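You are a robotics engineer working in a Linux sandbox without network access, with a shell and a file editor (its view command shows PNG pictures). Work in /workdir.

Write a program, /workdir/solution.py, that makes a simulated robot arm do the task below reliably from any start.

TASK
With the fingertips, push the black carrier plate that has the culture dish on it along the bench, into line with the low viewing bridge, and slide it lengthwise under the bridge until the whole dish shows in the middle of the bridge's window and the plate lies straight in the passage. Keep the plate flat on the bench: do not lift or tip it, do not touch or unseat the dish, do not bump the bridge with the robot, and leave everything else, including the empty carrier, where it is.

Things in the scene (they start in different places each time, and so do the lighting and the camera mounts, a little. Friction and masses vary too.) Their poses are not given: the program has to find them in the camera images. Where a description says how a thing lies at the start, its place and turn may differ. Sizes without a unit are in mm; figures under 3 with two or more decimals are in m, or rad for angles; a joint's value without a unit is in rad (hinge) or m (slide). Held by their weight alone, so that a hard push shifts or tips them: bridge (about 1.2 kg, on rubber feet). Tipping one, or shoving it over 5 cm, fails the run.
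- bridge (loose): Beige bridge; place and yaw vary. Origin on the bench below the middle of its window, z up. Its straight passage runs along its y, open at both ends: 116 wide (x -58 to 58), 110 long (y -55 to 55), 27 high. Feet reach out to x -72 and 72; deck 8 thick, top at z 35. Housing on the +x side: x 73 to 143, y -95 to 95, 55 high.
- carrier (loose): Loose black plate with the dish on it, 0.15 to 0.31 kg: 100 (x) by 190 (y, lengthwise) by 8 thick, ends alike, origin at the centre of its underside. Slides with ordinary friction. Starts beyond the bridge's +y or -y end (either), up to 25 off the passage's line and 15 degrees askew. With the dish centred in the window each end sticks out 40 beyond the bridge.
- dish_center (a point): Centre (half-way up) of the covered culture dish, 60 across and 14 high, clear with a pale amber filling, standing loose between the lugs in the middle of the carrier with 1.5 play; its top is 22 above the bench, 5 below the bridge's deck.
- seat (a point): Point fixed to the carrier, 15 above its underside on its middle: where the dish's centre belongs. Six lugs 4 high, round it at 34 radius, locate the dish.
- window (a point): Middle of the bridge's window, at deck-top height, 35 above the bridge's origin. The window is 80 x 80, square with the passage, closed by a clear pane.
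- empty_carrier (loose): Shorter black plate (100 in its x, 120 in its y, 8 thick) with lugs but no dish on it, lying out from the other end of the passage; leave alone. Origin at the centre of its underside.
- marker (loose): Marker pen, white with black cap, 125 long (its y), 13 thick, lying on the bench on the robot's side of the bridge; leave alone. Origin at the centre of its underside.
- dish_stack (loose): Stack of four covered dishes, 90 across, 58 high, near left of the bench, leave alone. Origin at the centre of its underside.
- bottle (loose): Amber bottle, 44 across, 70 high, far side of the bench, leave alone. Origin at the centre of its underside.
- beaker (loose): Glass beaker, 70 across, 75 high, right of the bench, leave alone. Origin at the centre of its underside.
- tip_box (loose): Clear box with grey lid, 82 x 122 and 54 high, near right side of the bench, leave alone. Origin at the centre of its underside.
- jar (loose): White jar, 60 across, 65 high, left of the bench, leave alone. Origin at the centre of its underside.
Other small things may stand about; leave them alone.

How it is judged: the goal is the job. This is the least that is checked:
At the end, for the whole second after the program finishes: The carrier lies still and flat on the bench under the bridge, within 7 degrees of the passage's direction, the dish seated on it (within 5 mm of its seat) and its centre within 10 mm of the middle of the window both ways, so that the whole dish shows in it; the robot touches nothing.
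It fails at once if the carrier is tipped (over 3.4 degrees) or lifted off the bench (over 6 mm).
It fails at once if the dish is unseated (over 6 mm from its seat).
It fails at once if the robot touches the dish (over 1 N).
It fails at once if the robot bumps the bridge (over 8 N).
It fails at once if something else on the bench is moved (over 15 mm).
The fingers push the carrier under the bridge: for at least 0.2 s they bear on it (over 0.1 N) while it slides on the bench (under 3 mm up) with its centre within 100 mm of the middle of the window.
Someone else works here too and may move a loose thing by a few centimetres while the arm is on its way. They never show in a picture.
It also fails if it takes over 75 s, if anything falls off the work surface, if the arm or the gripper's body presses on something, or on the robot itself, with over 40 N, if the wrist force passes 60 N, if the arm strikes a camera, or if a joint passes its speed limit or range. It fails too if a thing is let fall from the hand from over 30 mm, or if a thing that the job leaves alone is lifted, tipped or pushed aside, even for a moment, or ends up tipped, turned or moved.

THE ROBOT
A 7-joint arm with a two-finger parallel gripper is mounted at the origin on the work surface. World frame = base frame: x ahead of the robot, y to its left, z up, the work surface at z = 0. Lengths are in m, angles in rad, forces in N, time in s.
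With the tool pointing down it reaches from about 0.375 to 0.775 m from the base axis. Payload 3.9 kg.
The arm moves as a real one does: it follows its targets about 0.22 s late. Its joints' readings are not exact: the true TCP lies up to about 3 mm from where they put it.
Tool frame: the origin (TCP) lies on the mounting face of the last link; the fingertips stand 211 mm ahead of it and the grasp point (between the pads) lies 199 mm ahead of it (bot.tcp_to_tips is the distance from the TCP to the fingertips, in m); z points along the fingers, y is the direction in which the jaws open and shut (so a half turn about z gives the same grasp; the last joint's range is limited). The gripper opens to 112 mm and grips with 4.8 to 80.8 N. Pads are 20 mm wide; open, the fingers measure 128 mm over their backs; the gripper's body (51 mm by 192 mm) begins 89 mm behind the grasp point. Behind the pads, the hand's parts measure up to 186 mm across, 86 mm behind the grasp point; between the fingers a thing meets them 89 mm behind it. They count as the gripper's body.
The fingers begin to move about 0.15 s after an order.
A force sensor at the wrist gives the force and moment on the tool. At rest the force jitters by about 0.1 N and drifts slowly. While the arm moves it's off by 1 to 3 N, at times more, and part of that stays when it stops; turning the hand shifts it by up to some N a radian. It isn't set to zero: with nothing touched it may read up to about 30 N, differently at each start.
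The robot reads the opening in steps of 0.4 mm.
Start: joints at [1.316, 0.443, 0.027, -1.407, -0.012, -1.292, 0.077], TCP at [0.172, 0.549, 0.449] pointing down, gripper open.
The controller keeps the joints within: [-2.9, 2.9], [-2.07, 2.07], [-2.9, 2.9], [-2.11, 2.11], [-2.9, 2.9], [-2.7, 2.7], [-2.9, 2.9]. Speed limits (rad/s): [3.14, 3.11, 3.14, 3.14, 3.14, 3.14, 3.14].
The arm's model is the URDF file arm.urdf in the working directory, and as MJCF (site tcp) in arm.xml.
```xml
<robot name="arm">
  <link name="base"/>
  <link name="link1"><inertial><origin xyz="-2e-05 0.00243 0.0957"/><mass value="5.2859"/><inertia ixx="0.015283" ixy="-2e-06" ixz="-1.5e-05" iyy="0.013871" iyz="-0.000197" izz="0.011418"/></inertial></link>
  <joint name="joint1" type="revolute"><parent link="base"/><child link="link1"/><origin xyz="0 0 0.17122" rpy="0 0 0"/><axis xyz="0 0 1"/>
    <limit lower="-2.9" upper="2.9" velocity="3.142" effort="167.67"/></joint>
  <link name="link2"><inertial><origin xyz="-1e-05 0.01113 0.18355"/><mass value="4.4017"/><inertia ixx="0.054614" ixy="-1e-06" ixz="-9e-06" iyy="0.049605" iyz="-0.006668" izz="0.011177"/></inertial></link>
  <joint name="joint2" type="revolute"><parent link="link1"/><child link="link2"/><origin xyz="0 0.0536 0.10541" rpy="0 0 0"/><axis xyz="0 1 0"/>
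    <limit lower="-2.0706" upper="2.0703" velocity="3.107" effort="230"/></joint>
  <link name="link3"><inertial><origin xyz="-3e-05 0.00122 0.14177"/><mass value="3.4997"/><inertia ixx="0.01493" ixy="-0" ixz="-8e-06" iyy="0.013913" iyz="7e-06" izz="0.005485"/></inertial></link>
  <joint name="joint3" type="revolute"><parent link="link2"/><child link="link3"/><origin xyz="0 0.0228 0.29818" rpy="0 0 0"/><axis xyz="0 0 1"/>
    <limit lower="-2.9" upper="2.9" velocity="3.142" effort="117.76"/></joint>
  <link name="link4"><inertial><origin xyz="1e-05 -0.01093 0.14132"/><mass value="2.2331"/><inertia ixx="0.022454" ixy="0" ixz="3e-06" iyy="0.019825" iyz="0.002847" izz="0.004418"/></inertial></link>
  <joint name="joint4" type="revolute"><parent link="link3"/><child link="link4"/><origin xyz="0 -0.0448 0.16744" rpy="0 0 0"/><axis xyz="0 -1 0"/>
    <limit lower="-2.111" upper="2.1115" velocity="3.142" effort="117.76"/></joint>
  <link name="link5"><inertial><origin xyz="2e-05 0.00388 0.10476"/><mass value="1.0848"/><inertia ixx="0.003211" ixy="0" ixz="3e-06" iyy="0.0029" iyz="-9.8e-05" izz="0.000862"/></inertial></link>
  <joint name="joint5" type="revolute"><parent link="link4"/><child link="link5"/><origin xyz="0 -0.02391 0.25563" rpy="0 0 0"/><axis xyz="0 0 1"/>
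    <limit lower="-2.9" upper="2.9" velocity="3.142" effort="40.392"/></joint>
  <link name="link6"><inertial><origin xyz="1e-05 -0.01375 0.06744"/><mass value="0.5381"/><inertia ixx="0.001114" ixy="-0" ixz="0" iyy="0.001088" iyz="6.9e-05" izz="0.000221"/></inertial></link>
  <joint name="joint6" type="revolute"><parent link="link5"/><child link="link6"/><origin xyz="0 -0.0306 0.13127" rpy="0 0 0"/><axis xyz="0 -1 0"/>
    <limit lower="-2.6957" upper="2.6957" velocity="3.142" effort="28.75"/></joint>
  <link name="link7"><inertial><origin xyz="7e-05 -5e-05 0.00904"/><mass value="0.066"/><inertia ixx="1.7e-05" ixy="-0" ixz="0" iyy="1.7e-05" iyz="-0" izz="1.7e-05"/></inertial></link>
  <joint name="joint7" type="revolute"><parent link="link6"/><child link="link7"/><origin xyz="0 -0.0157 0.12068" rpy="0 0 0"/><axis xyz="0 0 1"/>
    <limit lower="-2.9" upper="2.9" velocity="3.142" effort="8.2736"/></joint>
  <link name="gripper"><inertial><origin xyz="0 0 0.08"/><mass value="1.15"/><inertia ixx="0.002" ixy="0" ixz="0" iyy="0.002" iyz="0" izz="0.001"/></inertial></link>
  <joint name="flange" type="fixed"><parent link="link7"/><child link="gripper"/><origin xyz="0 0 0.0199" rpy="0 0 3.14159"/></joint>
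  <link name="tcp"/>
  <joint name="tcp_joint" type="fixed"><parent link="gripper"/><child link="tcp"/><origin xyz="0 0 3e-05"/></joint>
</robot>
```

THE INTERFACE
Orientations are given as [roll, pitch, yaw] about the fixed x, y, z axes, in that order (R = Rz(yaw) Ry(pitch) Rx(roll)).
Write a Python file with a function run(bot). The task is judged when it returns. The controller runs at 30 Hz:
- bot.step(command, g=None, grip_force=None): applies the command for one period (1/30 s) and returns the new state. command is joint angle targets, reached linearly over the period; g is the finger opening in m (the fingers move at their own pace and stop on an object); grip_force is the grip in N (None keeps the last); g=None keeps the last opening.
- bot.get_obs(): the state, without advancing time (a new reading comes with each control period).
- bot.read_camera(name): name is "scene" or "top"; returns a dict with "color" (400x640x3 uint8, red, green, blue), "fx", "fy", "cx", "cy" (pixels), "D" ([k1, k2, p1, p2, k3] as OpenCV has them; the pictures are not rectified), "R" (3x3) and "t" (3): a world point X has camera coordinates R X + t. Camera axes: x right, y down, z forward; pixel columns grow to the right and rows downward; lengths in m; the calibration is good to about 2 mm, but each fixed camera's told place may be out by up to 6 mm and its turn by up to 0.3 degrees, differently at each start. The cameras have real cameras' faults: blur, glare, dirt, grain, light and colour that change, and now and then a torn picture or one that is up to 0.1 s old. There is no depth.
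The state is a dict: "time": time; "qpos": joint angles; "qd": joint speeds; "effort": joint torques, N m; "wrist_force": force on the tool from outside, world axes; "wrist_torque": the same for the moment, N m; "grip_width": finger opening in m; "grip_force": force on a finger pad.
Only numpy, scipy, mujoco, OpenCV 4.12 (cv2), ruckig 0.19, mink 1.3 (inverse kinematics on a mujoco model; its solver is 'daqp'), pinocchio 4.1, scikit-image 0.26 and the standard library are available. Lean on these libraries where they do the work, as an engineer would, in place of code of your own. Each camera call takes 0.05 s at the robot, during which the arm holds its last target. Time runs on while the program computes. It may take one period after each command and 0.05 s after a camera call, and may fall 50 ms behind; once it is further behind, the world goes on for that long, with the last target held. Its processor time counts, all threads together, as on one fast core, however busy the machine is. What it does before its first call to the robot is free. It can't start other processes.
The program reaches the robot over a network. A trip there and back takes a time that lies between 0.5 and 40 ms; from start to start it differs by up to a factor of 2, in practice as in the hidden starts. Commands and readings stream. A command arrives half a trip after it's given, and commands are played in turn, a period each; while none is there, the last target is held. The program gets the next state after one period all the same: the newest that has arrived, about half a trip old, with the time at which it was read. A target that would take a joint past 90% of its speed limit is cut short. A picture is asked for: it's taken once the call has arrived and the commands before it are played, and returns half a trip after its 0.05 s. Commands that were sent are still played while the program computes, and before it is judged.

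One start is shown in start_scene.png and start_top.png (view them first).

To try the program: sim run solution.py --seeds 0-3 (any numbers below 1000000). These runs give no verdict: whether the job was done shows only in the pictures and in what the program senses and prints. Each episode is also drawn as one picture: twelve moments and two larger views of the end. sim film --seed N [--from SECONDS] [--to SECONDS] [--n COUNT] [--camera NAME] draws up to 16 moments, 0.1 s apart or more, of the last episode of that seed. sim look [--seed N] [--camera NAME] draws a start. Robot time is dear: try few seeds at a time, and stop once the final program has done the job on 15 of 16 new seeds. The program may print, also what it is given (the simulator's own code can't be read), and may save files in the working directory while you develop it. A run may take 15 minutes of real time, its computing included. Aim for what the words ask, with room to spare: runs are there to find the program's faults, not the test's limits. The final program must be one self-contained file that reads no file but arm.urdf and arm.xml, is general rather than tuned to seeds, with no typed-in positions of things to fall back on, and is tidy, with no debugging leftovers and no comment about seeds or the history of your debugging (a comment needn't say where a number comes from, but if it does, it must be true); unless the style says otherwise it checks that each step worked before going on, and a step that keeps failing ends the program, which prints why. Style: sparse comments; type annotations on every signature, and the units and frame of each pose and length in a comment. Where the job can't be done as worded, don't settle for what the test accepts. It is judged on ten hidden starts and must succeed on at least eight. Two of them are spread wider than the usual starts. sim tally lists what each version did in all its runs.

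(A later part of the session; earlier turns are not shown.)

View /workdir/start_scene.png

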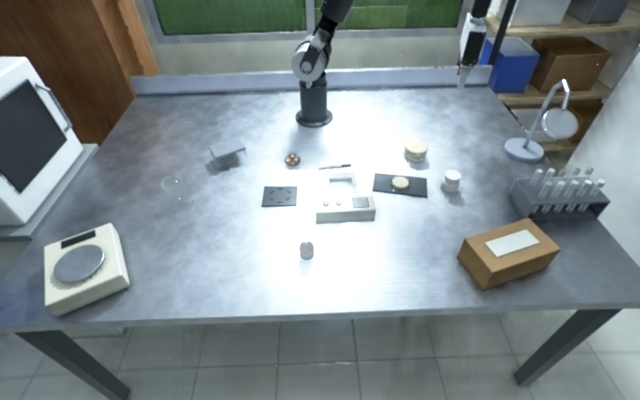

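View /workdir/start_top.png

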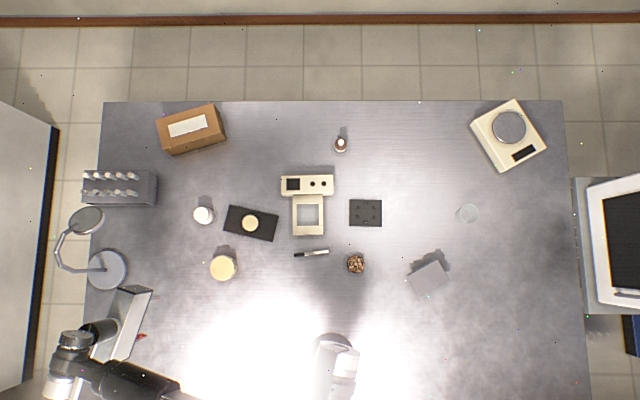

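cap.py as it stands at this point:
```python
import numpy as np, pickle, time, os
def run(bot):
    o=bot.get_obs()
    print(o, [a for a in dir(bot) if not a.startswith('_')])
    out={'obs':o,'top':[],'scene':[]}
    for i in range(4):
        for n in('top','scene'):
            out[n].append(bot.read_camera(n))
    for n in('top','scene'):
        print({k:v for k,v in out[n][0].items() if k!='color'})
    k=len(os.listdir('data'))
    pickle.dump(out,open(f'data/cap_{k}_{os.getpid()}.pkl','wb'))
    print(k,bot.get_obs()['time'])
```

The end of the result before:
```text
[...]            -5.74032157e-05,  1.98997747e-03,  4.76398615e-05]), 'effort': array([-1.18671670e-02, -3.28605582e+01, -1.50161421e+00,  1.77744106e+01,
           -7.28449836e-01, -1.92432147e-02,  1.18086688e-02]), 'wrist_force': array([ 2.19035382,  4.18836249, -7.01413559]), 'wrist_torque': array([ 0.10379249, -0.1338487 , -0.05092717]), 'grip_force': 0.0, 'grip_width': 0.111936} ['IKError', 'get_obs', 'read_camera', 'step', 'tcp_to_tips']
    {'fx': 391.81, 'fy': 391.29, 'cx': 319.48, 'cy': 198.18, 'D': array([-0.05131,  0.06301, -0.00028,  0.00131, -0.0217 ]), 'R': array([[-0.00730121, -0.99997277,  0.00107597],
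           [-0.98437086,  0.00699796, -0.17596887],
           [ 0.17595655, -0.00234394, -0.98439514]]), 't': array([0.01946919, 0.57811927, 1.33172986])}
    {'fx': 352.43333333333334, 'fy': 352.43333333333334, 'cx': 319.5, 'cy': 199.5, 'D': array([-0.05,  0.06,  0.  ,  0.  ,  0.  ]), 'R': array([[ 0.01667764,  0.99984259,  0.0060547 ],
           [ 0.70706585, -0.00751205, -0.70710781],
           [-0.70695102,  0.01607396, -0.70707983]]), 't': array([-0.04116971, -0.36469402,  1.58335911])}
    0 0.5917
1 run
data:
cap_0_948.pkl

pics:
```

```bash
cd /workdir; rm data/*; sed -i 's/^    print(o, .*//; s/print({k:v.*/pass/; s/cap_{k}_{os.getpid()}/cap_{k}/' cap.py; for s in 0 1 2 3 4 5 6 7 8 9 10 11; do sim run cap.py --seeds $s-$s | tail -2|head -1; done; ls data pics
cat > view.py <<'E'
import numpy as np, pickle, cv2, sys
def ortho(c,x0,x1,y0,y1,z,res,img=None):
    xs=np.arange(x1,x0,-res); ys=np.arange(y1,y0,-res)
    X,Y=np.meshgrid(xs,ys,indexing='ij')
    P=np.stack([X,Y,np.full_like(X,z)],-1).reshape(-1,3)
    Q=P@c['R'].T+c['t']; x=Q[:,0]/Q[:,2]; y=Q[:,1]/Q[:,2]; r=x*x+y*y
    k1,k2,p1,p2,k3=c['D']; f=1+k1*r+k2*r*r+k3*r**3
    u=(x*f+2*p1*x*y+p2*(r+2*x*x))*c['fx']+c['cx']; v=(y*f+p1*(r+2*y*y)+2*p2*x*y)*c['fy']+c['cy']
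    return cv2.remap(c['color'] if img is None else img,u.reshape(X.shape).astype('f4'),v.reshape(X.shape).astype('f4'),cv2.INTER_CUBIC)
if __name__=='__main__':
  for n in('top','scene'):
    ims=[ortho(pickle.load(open(f'data/cap_{k}.pkl','rb'))[n][0],.33,.83,-.42,.42,0.008,.00125) for k in range(12)]
    cv2.imwrite(f'o_{n}.png',np.vstack([np.hstack(ims[i:i+3]) for i in range(0,12,3)])[...,::-1])
E
python3 view.py
```

View /workdir/o_top.png

View /workdir/o_scene.png

```text
    0 0.5917
    1 0.575
    2 0.6583
    3 0.6417
    4 0.5667
    5 0.625
    6 0.55
    7 0.5667
    8 0.6583
    9 0.6333
    10 0.6167
    11 0.6
data:
cap_0.pkl
cap_1.pkl
cap_10.pkl
cap_11.pkl
cap_2.pkl
cap_3.pkl
cap_4.pkl
cap_5.pkl
cap_6.pkl
cap_7.pkl
cap_8.pkl
cap_9.pkl

pics:
```

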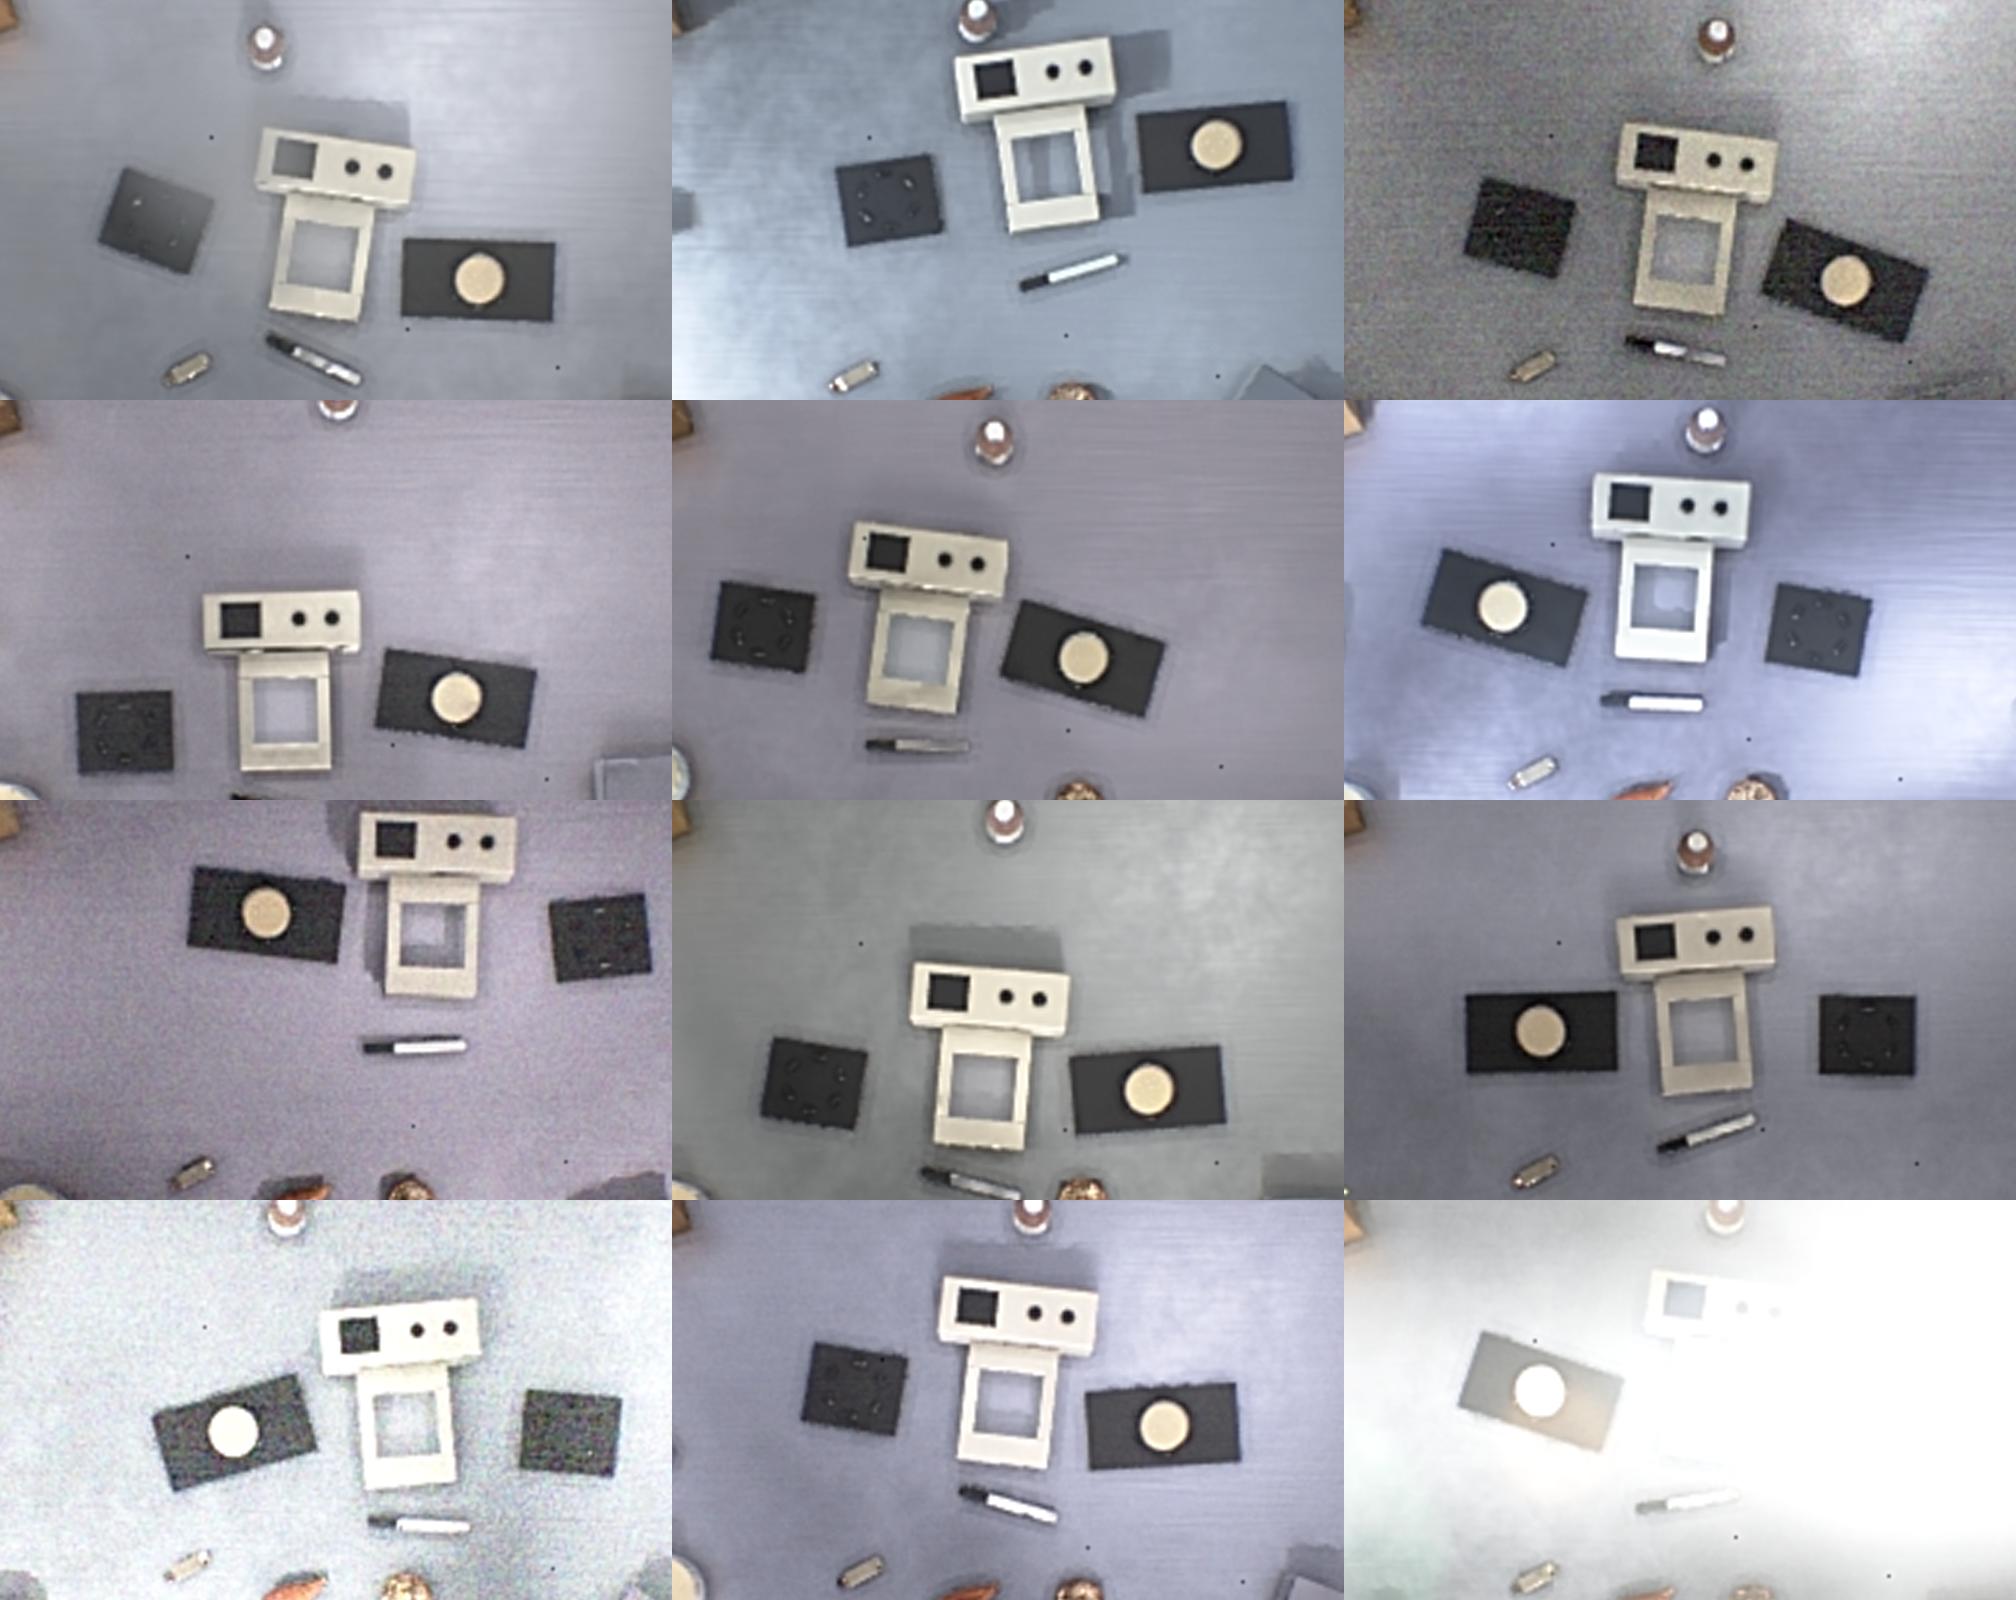

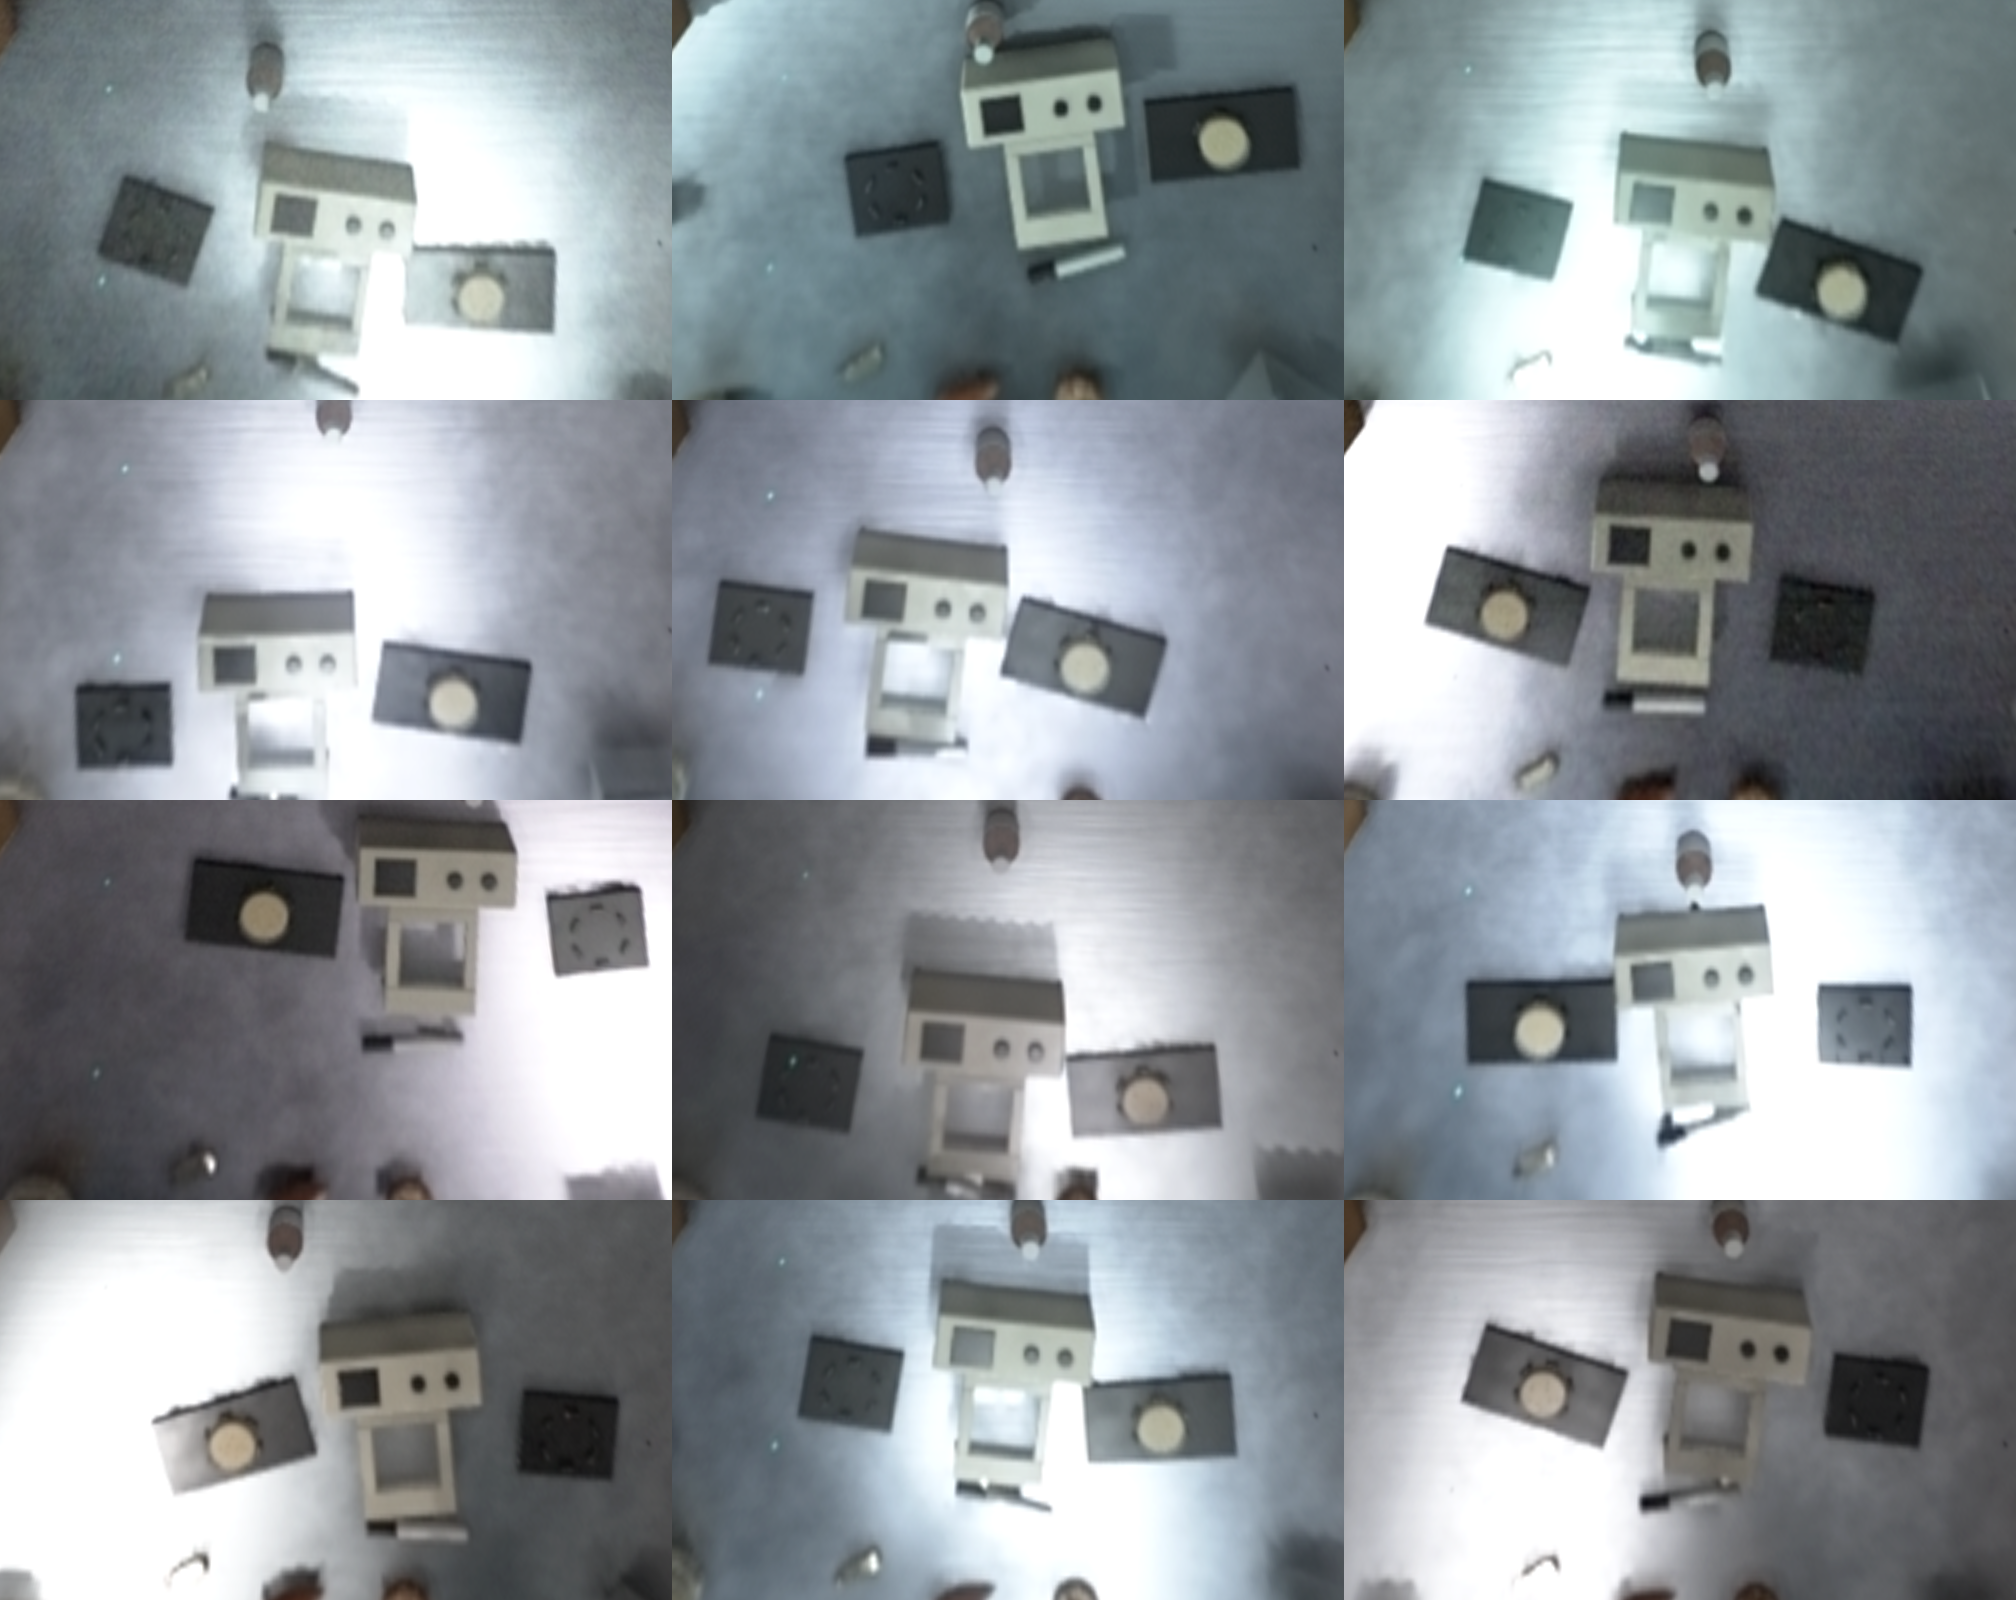

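```bash
cd /workdir; cat > v2.py <<'E'
from view import *
caps=[pickle.load(open(f'data/cap_{k}.pkl','rb')) for k in range(12)]
for c in caps: print([np.round(-c[n][0]['R'].T@c[n][0]['t'],3) for n in('top','scene')])
ims=[ortho(c['top'][0],.2,.85,-.7,.7,0.0,.0022) for c in caps[:11]]
ims.append(ortho(caps[0]['top'][0],.2,.85,-.7,.7,0.0,.0022,cv2.imread('start_top.png')[...,::-1].copy()))
cv2.imwrite('o_top.png',np.vstack([np.hstack(ims[i:i+3]) for i in range(0,12,3)])[...,::-1])
E
python3 v2.py
cat > probe.py <<'E'
import numpy as np, mujoco, mink, pickle
from scipy.spatial.transform import Rotation as Ro
m=mujoco.MjModel.from_xml_path('arm.xml'); cfg=mink.Configuration(m)
task=mink.FrameTask('tcp','site',1.,1.,lm_damping=1e-4); d=mujoco.MjData(m)
def fk(q):
    d.qpos[:]=q; mujoco.mj_kinematics(m,d); R=d.site_xmat[0].reshape(3,3); return d.site_xpos[0]+R[:,2]*.211,R.copy()
def ik(p,R):
    task.set_target(mink.SE3.from_rotation_and_translation(mink.SO3.from_matrix(R),p-R[:,2]*.211))
    for i in range(3): cfg.integrate_inplace(mink.solve_ik(cfg,[task],1.,'daqp',1e-6),1.)
    return cfg.q.copy()
def run(bot):
    o=bot.get_obs(); cfg.update(o['qpos']); p,R=fk(o['qpos']); print(p,R)
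    log=[]; pics=[]
    st={'p':p,'R':R}
    def step(p,R,g=None):
        o=bot.step(ik(p,R),g); st['p']=p; st['R']=R; log.append((o['time'],*p,*fk(o['qpos'])[0],*o['wrist_force'],o['grip_width'])); return o
    def go(p1,R1,T,g=None):
        p0,R0=st['p'],st['R']; w=Ro.from_matrix(R1@R0.T).as_rotvec(); n=int(T*30)
        for i in range(1,n+1):
            s=i/n; s=s**3*(10-15*s+6*s*s); step(p0+(np.array(p1)-p0)*s,Ro.from_rotvec(w*s).as_matrix()@R0,g)
        for i in range(15): o=step(np.array(p1),R1,g)
        return o
    def snap(): pics.append({'q':bot.get_obs()['qpos'],'g':bot.get_obs()['grip_width'],**{n:bot.read_camera(n) for n in('top','scene')}})
    R1=np.diag([-1.,1,-1]) if R[1,1]>0 else np.diag([1.,-1,-1])
    P=np.array([.70,.22,0])
    go(P+[0,0,.2],R1,2.5); snap()
    for g in(.112,.06,.0):
        o=go(P+[0,0,.012],R1,1.5,g); f0=o['wrist_force']; snap()
        p=st['p'].copy()
        for i in range(120):
            p=p-[0,0,.006/30]; o=step(p,R1)
            if o['wrist_force'][2]-f0[2]>3: break
        z=fk(o['qpos'])[0]; print(g,'touch',z,p,o['time'])
        go(z+[0,0,.003],R1,.1)
    pickle.dump((np.array(log),pics),open('data/probe.pkl','wb'))
E
sim run probe.py --seeds 0-0 --film; ls pics
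```

View /workdir/o_top.png

```text
[array([0.335, 0.019, 1.413]), array([1.378, 0.013, 0.862])]
[array([0.317, 0.029, 1.434]), array([ 1.381, -0.008,  0.824])]
[array([0.329, 0.046, 1.439]), array([1.397, 0.019, 0.848])]
[array([0.342, 0.029, 1.44 ]), array([1.396, 0.004, 0.849])]
[array([0.318, 0.016, 1.437]), array([1.394, 0.029, 0.849])]
[array([0.327, 0.041, 1.425]), array([1.384e+00, 1.000e-03, 8.480e-01])]
[array([0.355, 0.015, 1.427]), array([1.38 , 0.007, 0.854])]
[array([0.314, 0.02 , 1.418]), array([ 1.372, -0.004,  0.823])]
[array([0.349, 0.038, 1.43 ]), array([1.411, 0.012, 0.823])]
[array([0.328, 0.028, 1.438]), array([1.385, 0.02 , 0.835])]
[array([0.354, 0.019, 1.444]), array([1.381, 0.018, 0.846])]
[array([0.324, 0.021, 1.444]), array([1.373, 0.029, 0.847])]
seed 0: ran (18.98 s)
  peaks (forces smoothed over 0.04 s; joint_speed as a share of its limit): {'wrist_N': 7.84, 'joint_speed': 0.23}
  printed:
    [0.17182903 0.54833185 0.23764144] [[ 2.99096096e-01  9.54222863e-01 -5.02400091e-04]
     [ 9.54221919e-01 -2.99096508e-01 -1.34447756e-03]
     [-1.43319734e-03 -7.72731896e-05 -9.99998970e-01]]
    0.112 touch [0.69988968 0.22035407 0.00121146] [ 7.0e-01  2.2e-01 -2.0e-04] 7.325
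    0.06 touch [0.70029054 0.21917746 0.00114012] [ 7.0e-01  2.2e-01 -6.0e-04] 12.175
    0.0 touch [0.7004303  0.21869917 0.00092244] [ 0.7     0.22   -0.0008] 17.0583
seed 0 drawn, picture: /workdir/pics/film_14_0.png
1 run
film_14_0.png
```

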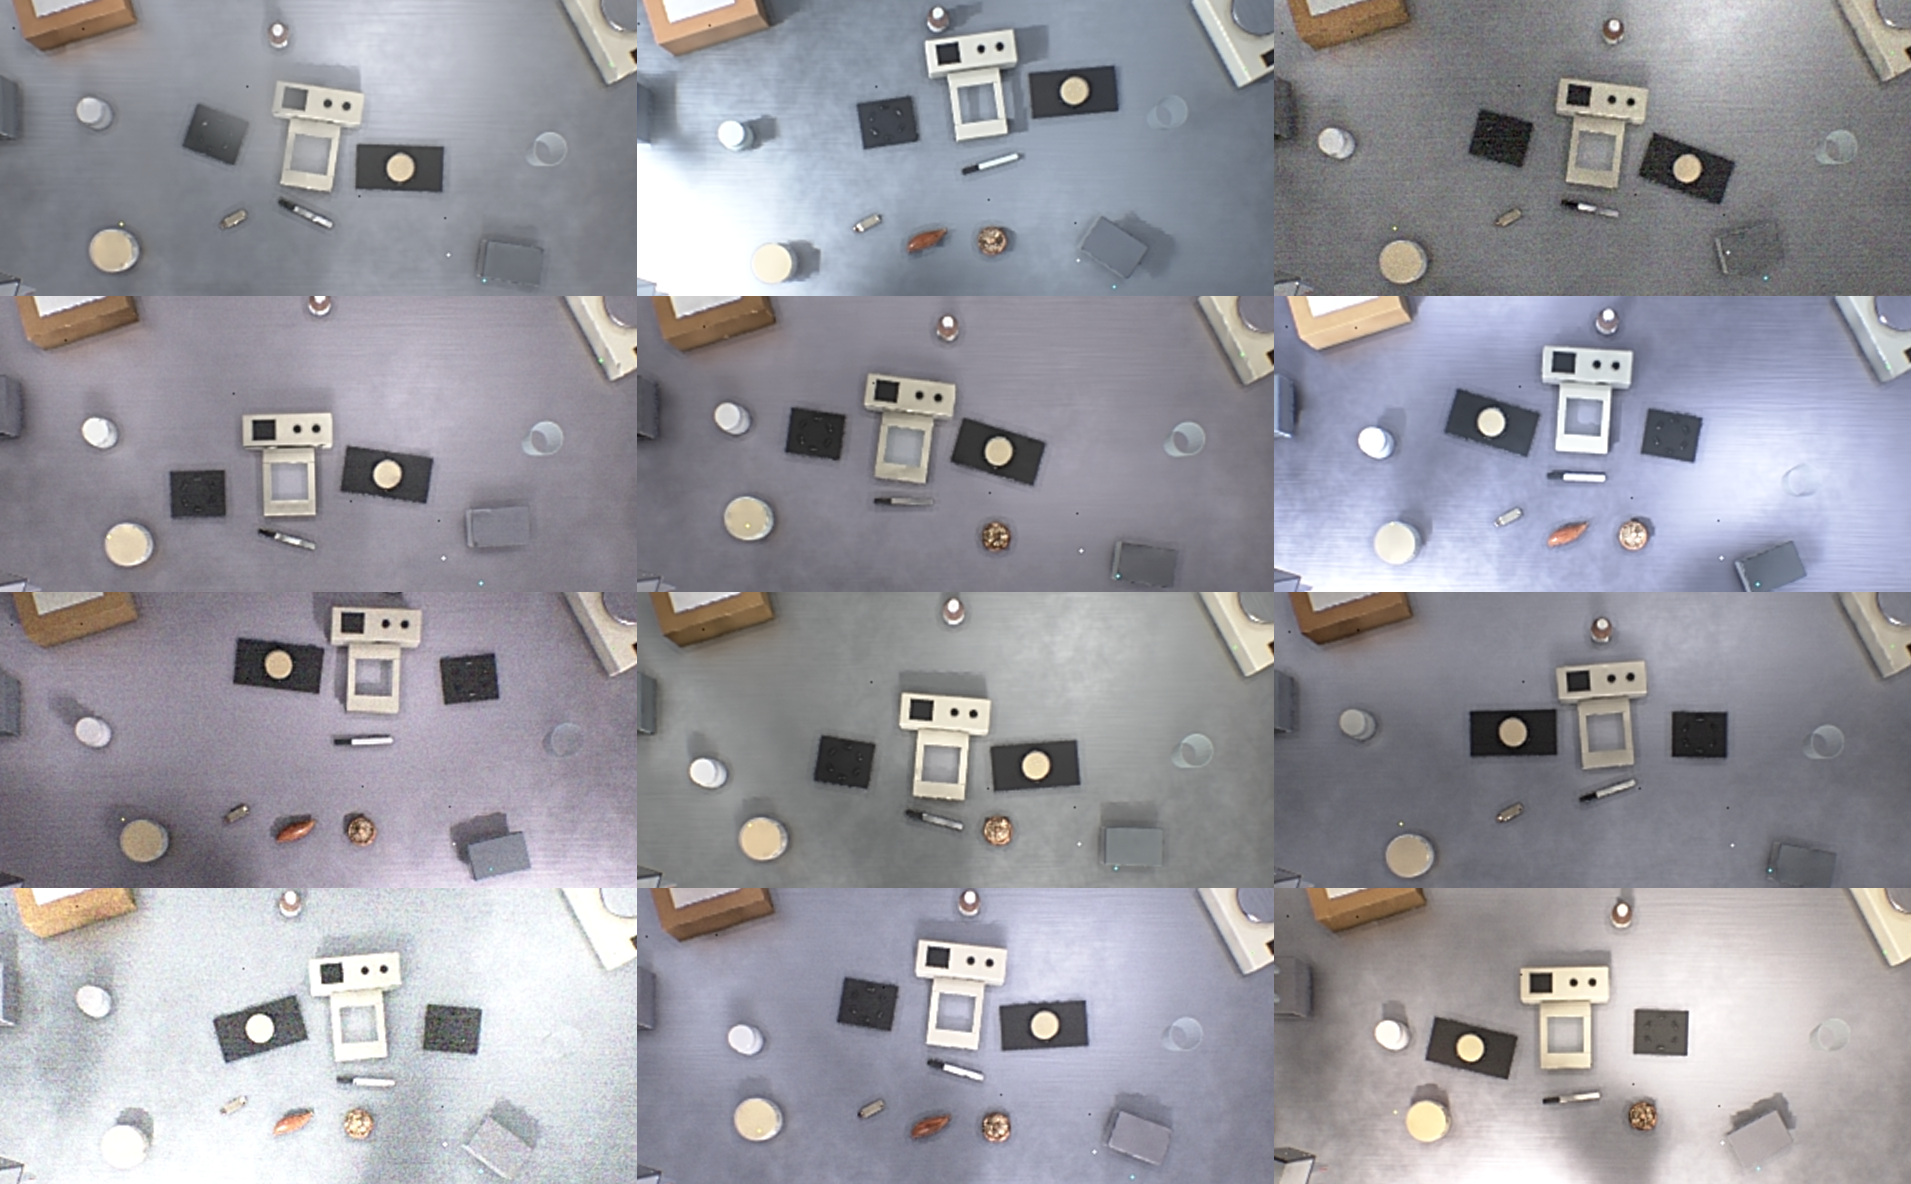

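View /workdir/pics/film_14_0.png

```bash
cd /workdir; cat > v3.py <<'E'
from view import *
log,pics=pickle.load(open('data/probe.pkl','rb'))
rows=[]
for n,(a,b,c,d) in(('scene',(330,490,60,240)),('top',(170,330,130,310))):
    rows.append(np.hstack([cv2.resize(p[n]['color'][c:d,a:b],None,fx=3,fy=3,interpolation=cv2.INTER_CUBIC) for p in pics]))
cv2.imwrite('h.png',np.vstack(rows)[...,::-1])
np.set_printoptions(precision=4,suppress=True,linewidth=200)
print(log[(log[:,0]>6.8)&(log[:,0]<8)])
print(log[::15])
E
python3 v3.py
```

View /workdir/h.png

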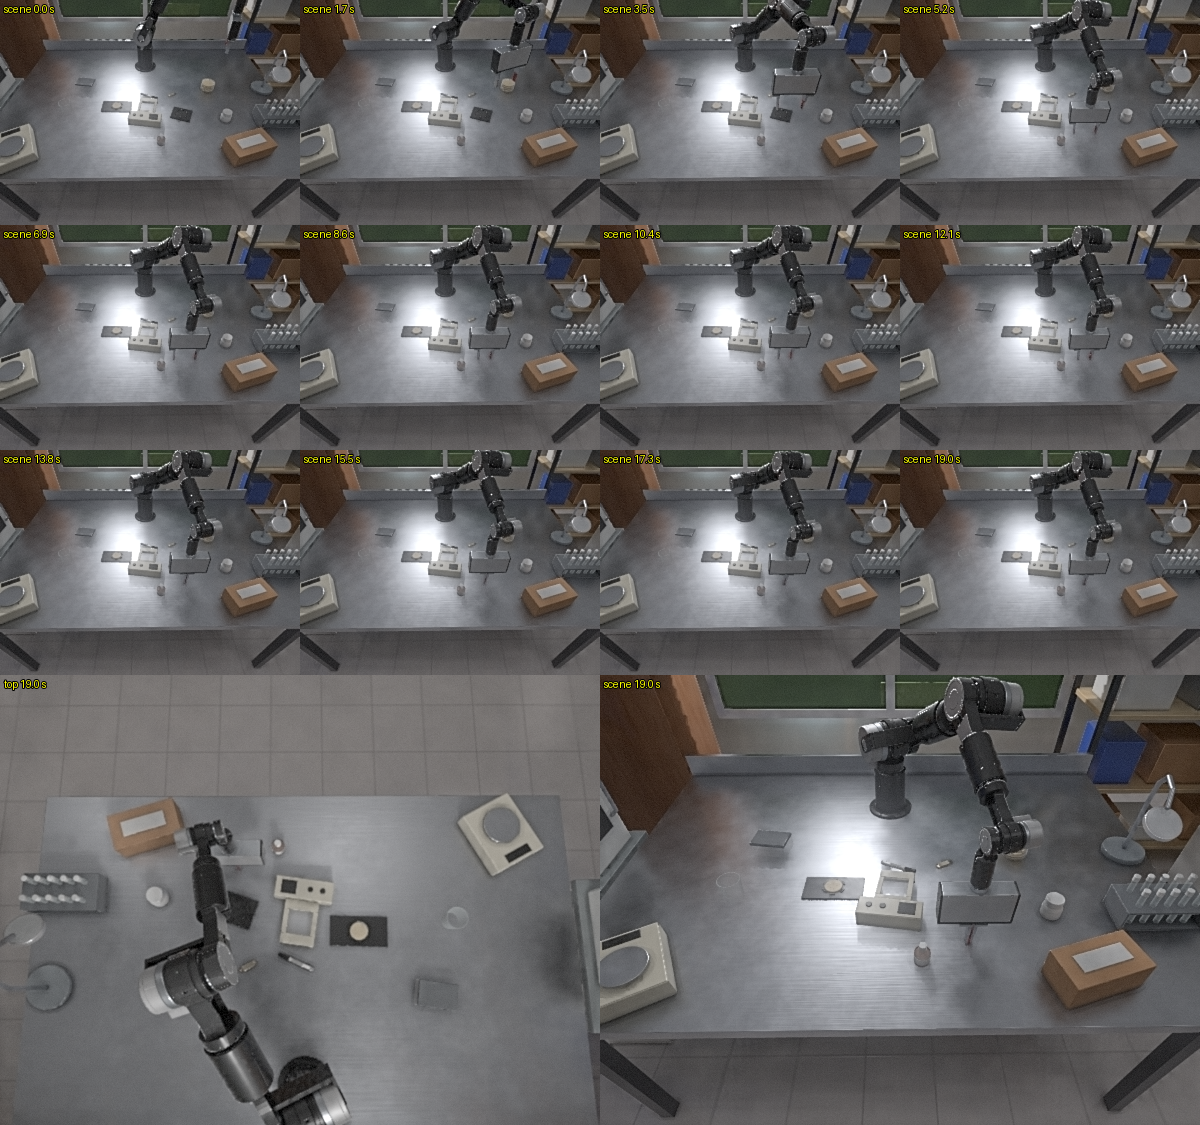

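```text
[[ 6.825   0.7     0.22    0.0028  0.7     0.2199  0.0042  4.7999  1.6374 -6.9261  0.1119]
 [ 6.8583  0.7     0.22    0.0026  0.7     0.22    0.004   4.6111  1.7088 -6.8436  0.1119]
 [ 6.8917  0.7     0.22    0.0024  0.7     0.2201  0.0038  4.6522  1.6281 -6.6874  0.1119]
 [ 6.925   0.7     0.22    0.0022  0.7     0.2201  0.0036  4.4173  1.8693 -6.8323  0.1119]
 [ 6.9583  0.7     0.22    0.002   0.7     0.2201  0.0034  4.4972  1.6661 -6.8571  0.1119]
 [ 6.9917  0.7     0.22    0.0018  0.7     0.2201  0.0032  4.7015  1.6927 -6.818   0.1119]
 [ 7.025   0.7     0.22    0.0016  0.7     0.2201  0.003   4.6412  1.5915 -6.9798  0.1119]
 [ 7.0583  0.7     0.22    0.0014  0.7     0.2201  0.0028  4.555   1.6275 -6.887   0.1119]
 [ 7.0917  0.7     0.22    0.0012  0.7     0.2201  0.0026  4.4506  1.7856 -6.8832  0.1119]
 [ 7.125   0.7     0.22    0.001   0.7     0.2201  0.0024  4.4753  1.7037 -6.7721  0.1119]
 [ 7.1583  0.7     0.22    0.0008  0.6999  0.2201  0.0022  4.6767  1.9406 -6.6072  0.1119]
 [ 7.1917  0.7     0.22    0.0006  0.7     0.2201  0.002   4.6939  1.6281 -6.6222  0.1119]
 [ 7.225   0.7     0.22    0.0004  0.6999  0.2203  0.0018  4.629   1.8844 -6.9868  0.1119]
 [ 7.2583  0.7     0.22    0.0002  0.6999  0.2203  0.0016  4.6007  1.8341 -7.0597  0.1119]
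 [ 7.2917  0.7     0.22   -0.      0.6999  0.2203  0.0014  4.5567  1.7394 -7.0798  0.1119]
 [ 7.325   0.7     0.22   -0.0002  0.6999  0.2204  0.0012  4.092   1.5329 -3.1206  0.1119]
 [ 7.3583  0.7     0.2201  0.0007  0.6999  0.2203  0.0012  3.7948  1.3368 -1.9522  0.1119]
 [ 7.3917  0.6999  0.2203  0.0033  0.6999  0.2203  0.0012  3.7254  1.4066 -2.1947  0.1119]
 [ 7.425   0.6999  0.2204  0.0042  0.6999  0.2203  0.0012  3.6935  1.4835 -2.5283  0.1119]
 [ 7.4583  0.6999  0.2204  0.0042  0.6999  0.2203  0.0012  3.6932  1.4932 -2.4273  0.1119]
 [ 7.4917  0.6999  0.2204  0.0042  0.6999  0.2203  0.0012  3.7695  1.4454 -2.4564  0.1119]
 [ 7.525   0.6999  0.2204  0.0042  0.6999  0.2203  0.0012  3.7852  1.4182 -2.4769  0.1119]
 [ 7.5583  0.6999  0.2204  0.0042  0.6999  0.2204  0.0012  3.8258  1.3876 -2.4042  0.1119]
 [ 7.5917  0.6999  0.2204  0.0042  0.6999  0.2204  0.0012  3.7904  1.4302 -2.3808  0.1119]
 [ 7.625   0.6999  0.2204  0.0042  0.6999  0.2203  0.0012  3.7535  1.455  -2.4748  0.1119]
 [ 7.6583  0.6999  0.2204  0.0042  0.6999  0.2203  0.0012  3.801   1.5065 -2.3806  0.1119]
 [ 7.6917  0.6999  0.2204  0.0042  0.6999  0.2203  0.0012  3.9116  1.5143 -2.3744  0.1119]
 [ 7.725   0.6999  0.2204  0.0042  0.6999  0.2204  0.0012  3.7235  1.3834 -2.3429  0.1119]
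 [ 7.7583  0.6999  0.2204  0.0042  0.6999  0.2204  0.0012  3.8096  1.4866 -2.4067  0.1119]
 [ 7.7917  0.6999  0.2204  0.0042  0.6999  0.2203  0.0012  4.1805  1.5511 -2.5626  0.1119]
 [ 7.825   0.6999  0.2204  0.0042  0.6999  0.2203  0.0012  5.2158  1.8287 -3.1601  0.1119]
 [ 7.8583  0.6999  0.2204  0.0042  0.6999  0.2203  0.0012  5.3188  1.7975 -3.1523  0.1119]
 [ 7.8917  0.6999  0.2204  0.0042  0.6999  0.2203  0.0012  6.5704  2.1523 -3.8359  0.1119]
 [ 7.925   0.6999  0.2204  0.0042  0.6999  0.2204  0.0012  6.5118  2.1726 -3.8072  0.1119]
 [ 7.9583  0.6999  0.2204  0.0042  0.6998  0.2203  0.0012  7.069   2.3518 -4.2002  0.1119]
 [ 7.9917  0.6999  0.2204  0.0042  0.6997  0.2203  0.0012  7.4017  2.2224 -4.1348  0.1119]]
[[ 0.025   0.1718  0.5483  0.2376  0.1718  0.5483  0.2376  2.2172  4.1675 -6.9878  0.1119]
 [ 0.525   0.2081  0.5258  0.2351  0.1801  0.5443  0.2365  1.6173  4.8393 -8.2798  0.1119]
 [ 1.025   0.3518  0.4365  0.2248  0.2764  0.4851  0.2317  4.1131  5.2783 -7.2594  0.1119]
 [ 1.525   0.5444  0.3167  0.2111  0.4563  0.3739  0.2215  3.1335  4.2716 -6.6589  0.1119]
 [ 2.025   0.6745  0.2358  0.2018  0.6253  0.2666  0.2101  5.8288  2.137  -7.6051  0.1119]
 [ 2.525   0.7     0.22    0.2     0.6962  0.2181  0.2044  4.4468  1.1426 -6.9444  0.1119]
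 [ 3.175   0.7     0.22    0.2     0.7     0.22    0.2002  4.656   1.5616 -7.2206  0.1119]
 [ 3.675   0.7     0.22    0.1542  0.7009  0.22    0.187   4.0216  1.2453 -6.4936  0.1119]
 [ 4.175   0.7     0.22    0.0455  0.701   0.2193  0.094   4.7131  0.5288 -6.8238  0.1119]
 [ 4.675   0.7     0.22    0.012   0.7002  0.2189  0.0185  4.6056  1.1146 -7.5546  0.1119]
 [ 5.325   0.7     0.22    0.0118  0.7001  0.22    0.0122  4.6518  1.5894 -7.0449  0.1119]
 [ 5.825   0.7     0.22    0.0088  0.7     0.2198  0.0102  4.7039  1.5178 -6.9452  0.1119]
 [ 6.325   0.7     0.22    0.0058  0.7001  0.2196  0.0074  4.5389  1.5153 -6.7531  0.1119]
 [ 6.825   0.7     0.22    0.0028  0.7     0.2199  0.0042  4.7999  1.6374 -6.9261  0.1119]
 [ 7.325   0.7     0.22   -0.0002  0.6999  0.2204  0.0012  4.092   1.5329 -3.1206  0.1119]
 [ 7.825   0.6999  0.2204  0.0042  0.6999  0.2203  0.0012  5.2158  1.8287 -3.1601  0.1119]
 [ 8.325   0.6999  0.2203  0.0052  0.6978  0.2199  0.0018  4.5743  1.2757 -6.8558  0.0894]
 [ 8.825   0.7     0.2201  0.0095  0.6994  0.2209  0.007   4.638   1.708  -7.381   0.0598]
 [ 9.325   0.7     0.22    0.012   0.6997  0.2209  0.0111  4.7068  1.6648 -6.9453  0.0598]
 [ 9.825   0.7     0.22    0.012   0.6999  0.2202  0.0119  4.8314  1.4448 -7.0668  0.0598]
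 [10.475   0.7     0.22    0.0096  0.7     0.2201  0.0119  4.6752  1.4659 -6.907   0.0598]
 [10.975   0.7     0.22    0.0066  0.7018  0.2205  0.0119  4.6592  1.4808 -6.9797  0.0598]
 [11.475   0.7     0.22    0.0036  0.7005  0.2194  0.0055  4.7001  1.5902 -7.4349  0.0598]
 [11.975   0.7     0.22    0.0006  0.7003  0.2191  0.0023  4.8797  1.4526 -7.0512  0.0598]
 [12.475   0.7003  0.2192  0.0041  0.7003  0.2191  0.0011  4.2196  0.7532 -2.2737  0.0598]
 [12.975   0.7003  0.2192  0.0043  0.6997  0.2197  0.0011  9.4649  3.696  -0.8047  0.0591]
 [13.475   0.7002  0.2195  0.0076  0.6981  0.2217  0.004   4.2076  1.8088 -6.8812  0.0021]
 [13.975   0.7     0.22    0.0115  0.6998  0.2206  0.0098  4.1456  1.6512 -6.3293  0.0004]
 [14.475   0.7     0.22    0.012   0.7001  0.2196  0.0119  4.6309  1.6269 -6.9786  0.0004]
 [15.125   0.7     0.22    0.0108  0.7002  0.2195  0.012   4.5621  1.6449 -7.0106  0.0004]
 [15.625   0.7     0.22    0.0078  0.7008  0.2197  0.012   5.1155  1.7427 -6.9867  0.0004]
 [16.125   0.7     0.22    0.0048  0.7013  0.2193  0.0077  4.7863  1.6251 -7.1472  0.0004]
 [16.625   0.7     0.22    0.0018  0.7005  0.2186  0.0035  4.7115  1.7188 -7.0097  0.0004]
 [17.125   0.7003  0.219   0.0029  0.7004  0.2187  0.0009  3.6539  1.5852 -2.1714  0.0004]
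 [17.625   0.7004  0.2187  0.0039  0.7004  0.2188  0.0009  4.1805 -0.8544 -0.9307  0.0004]]
```

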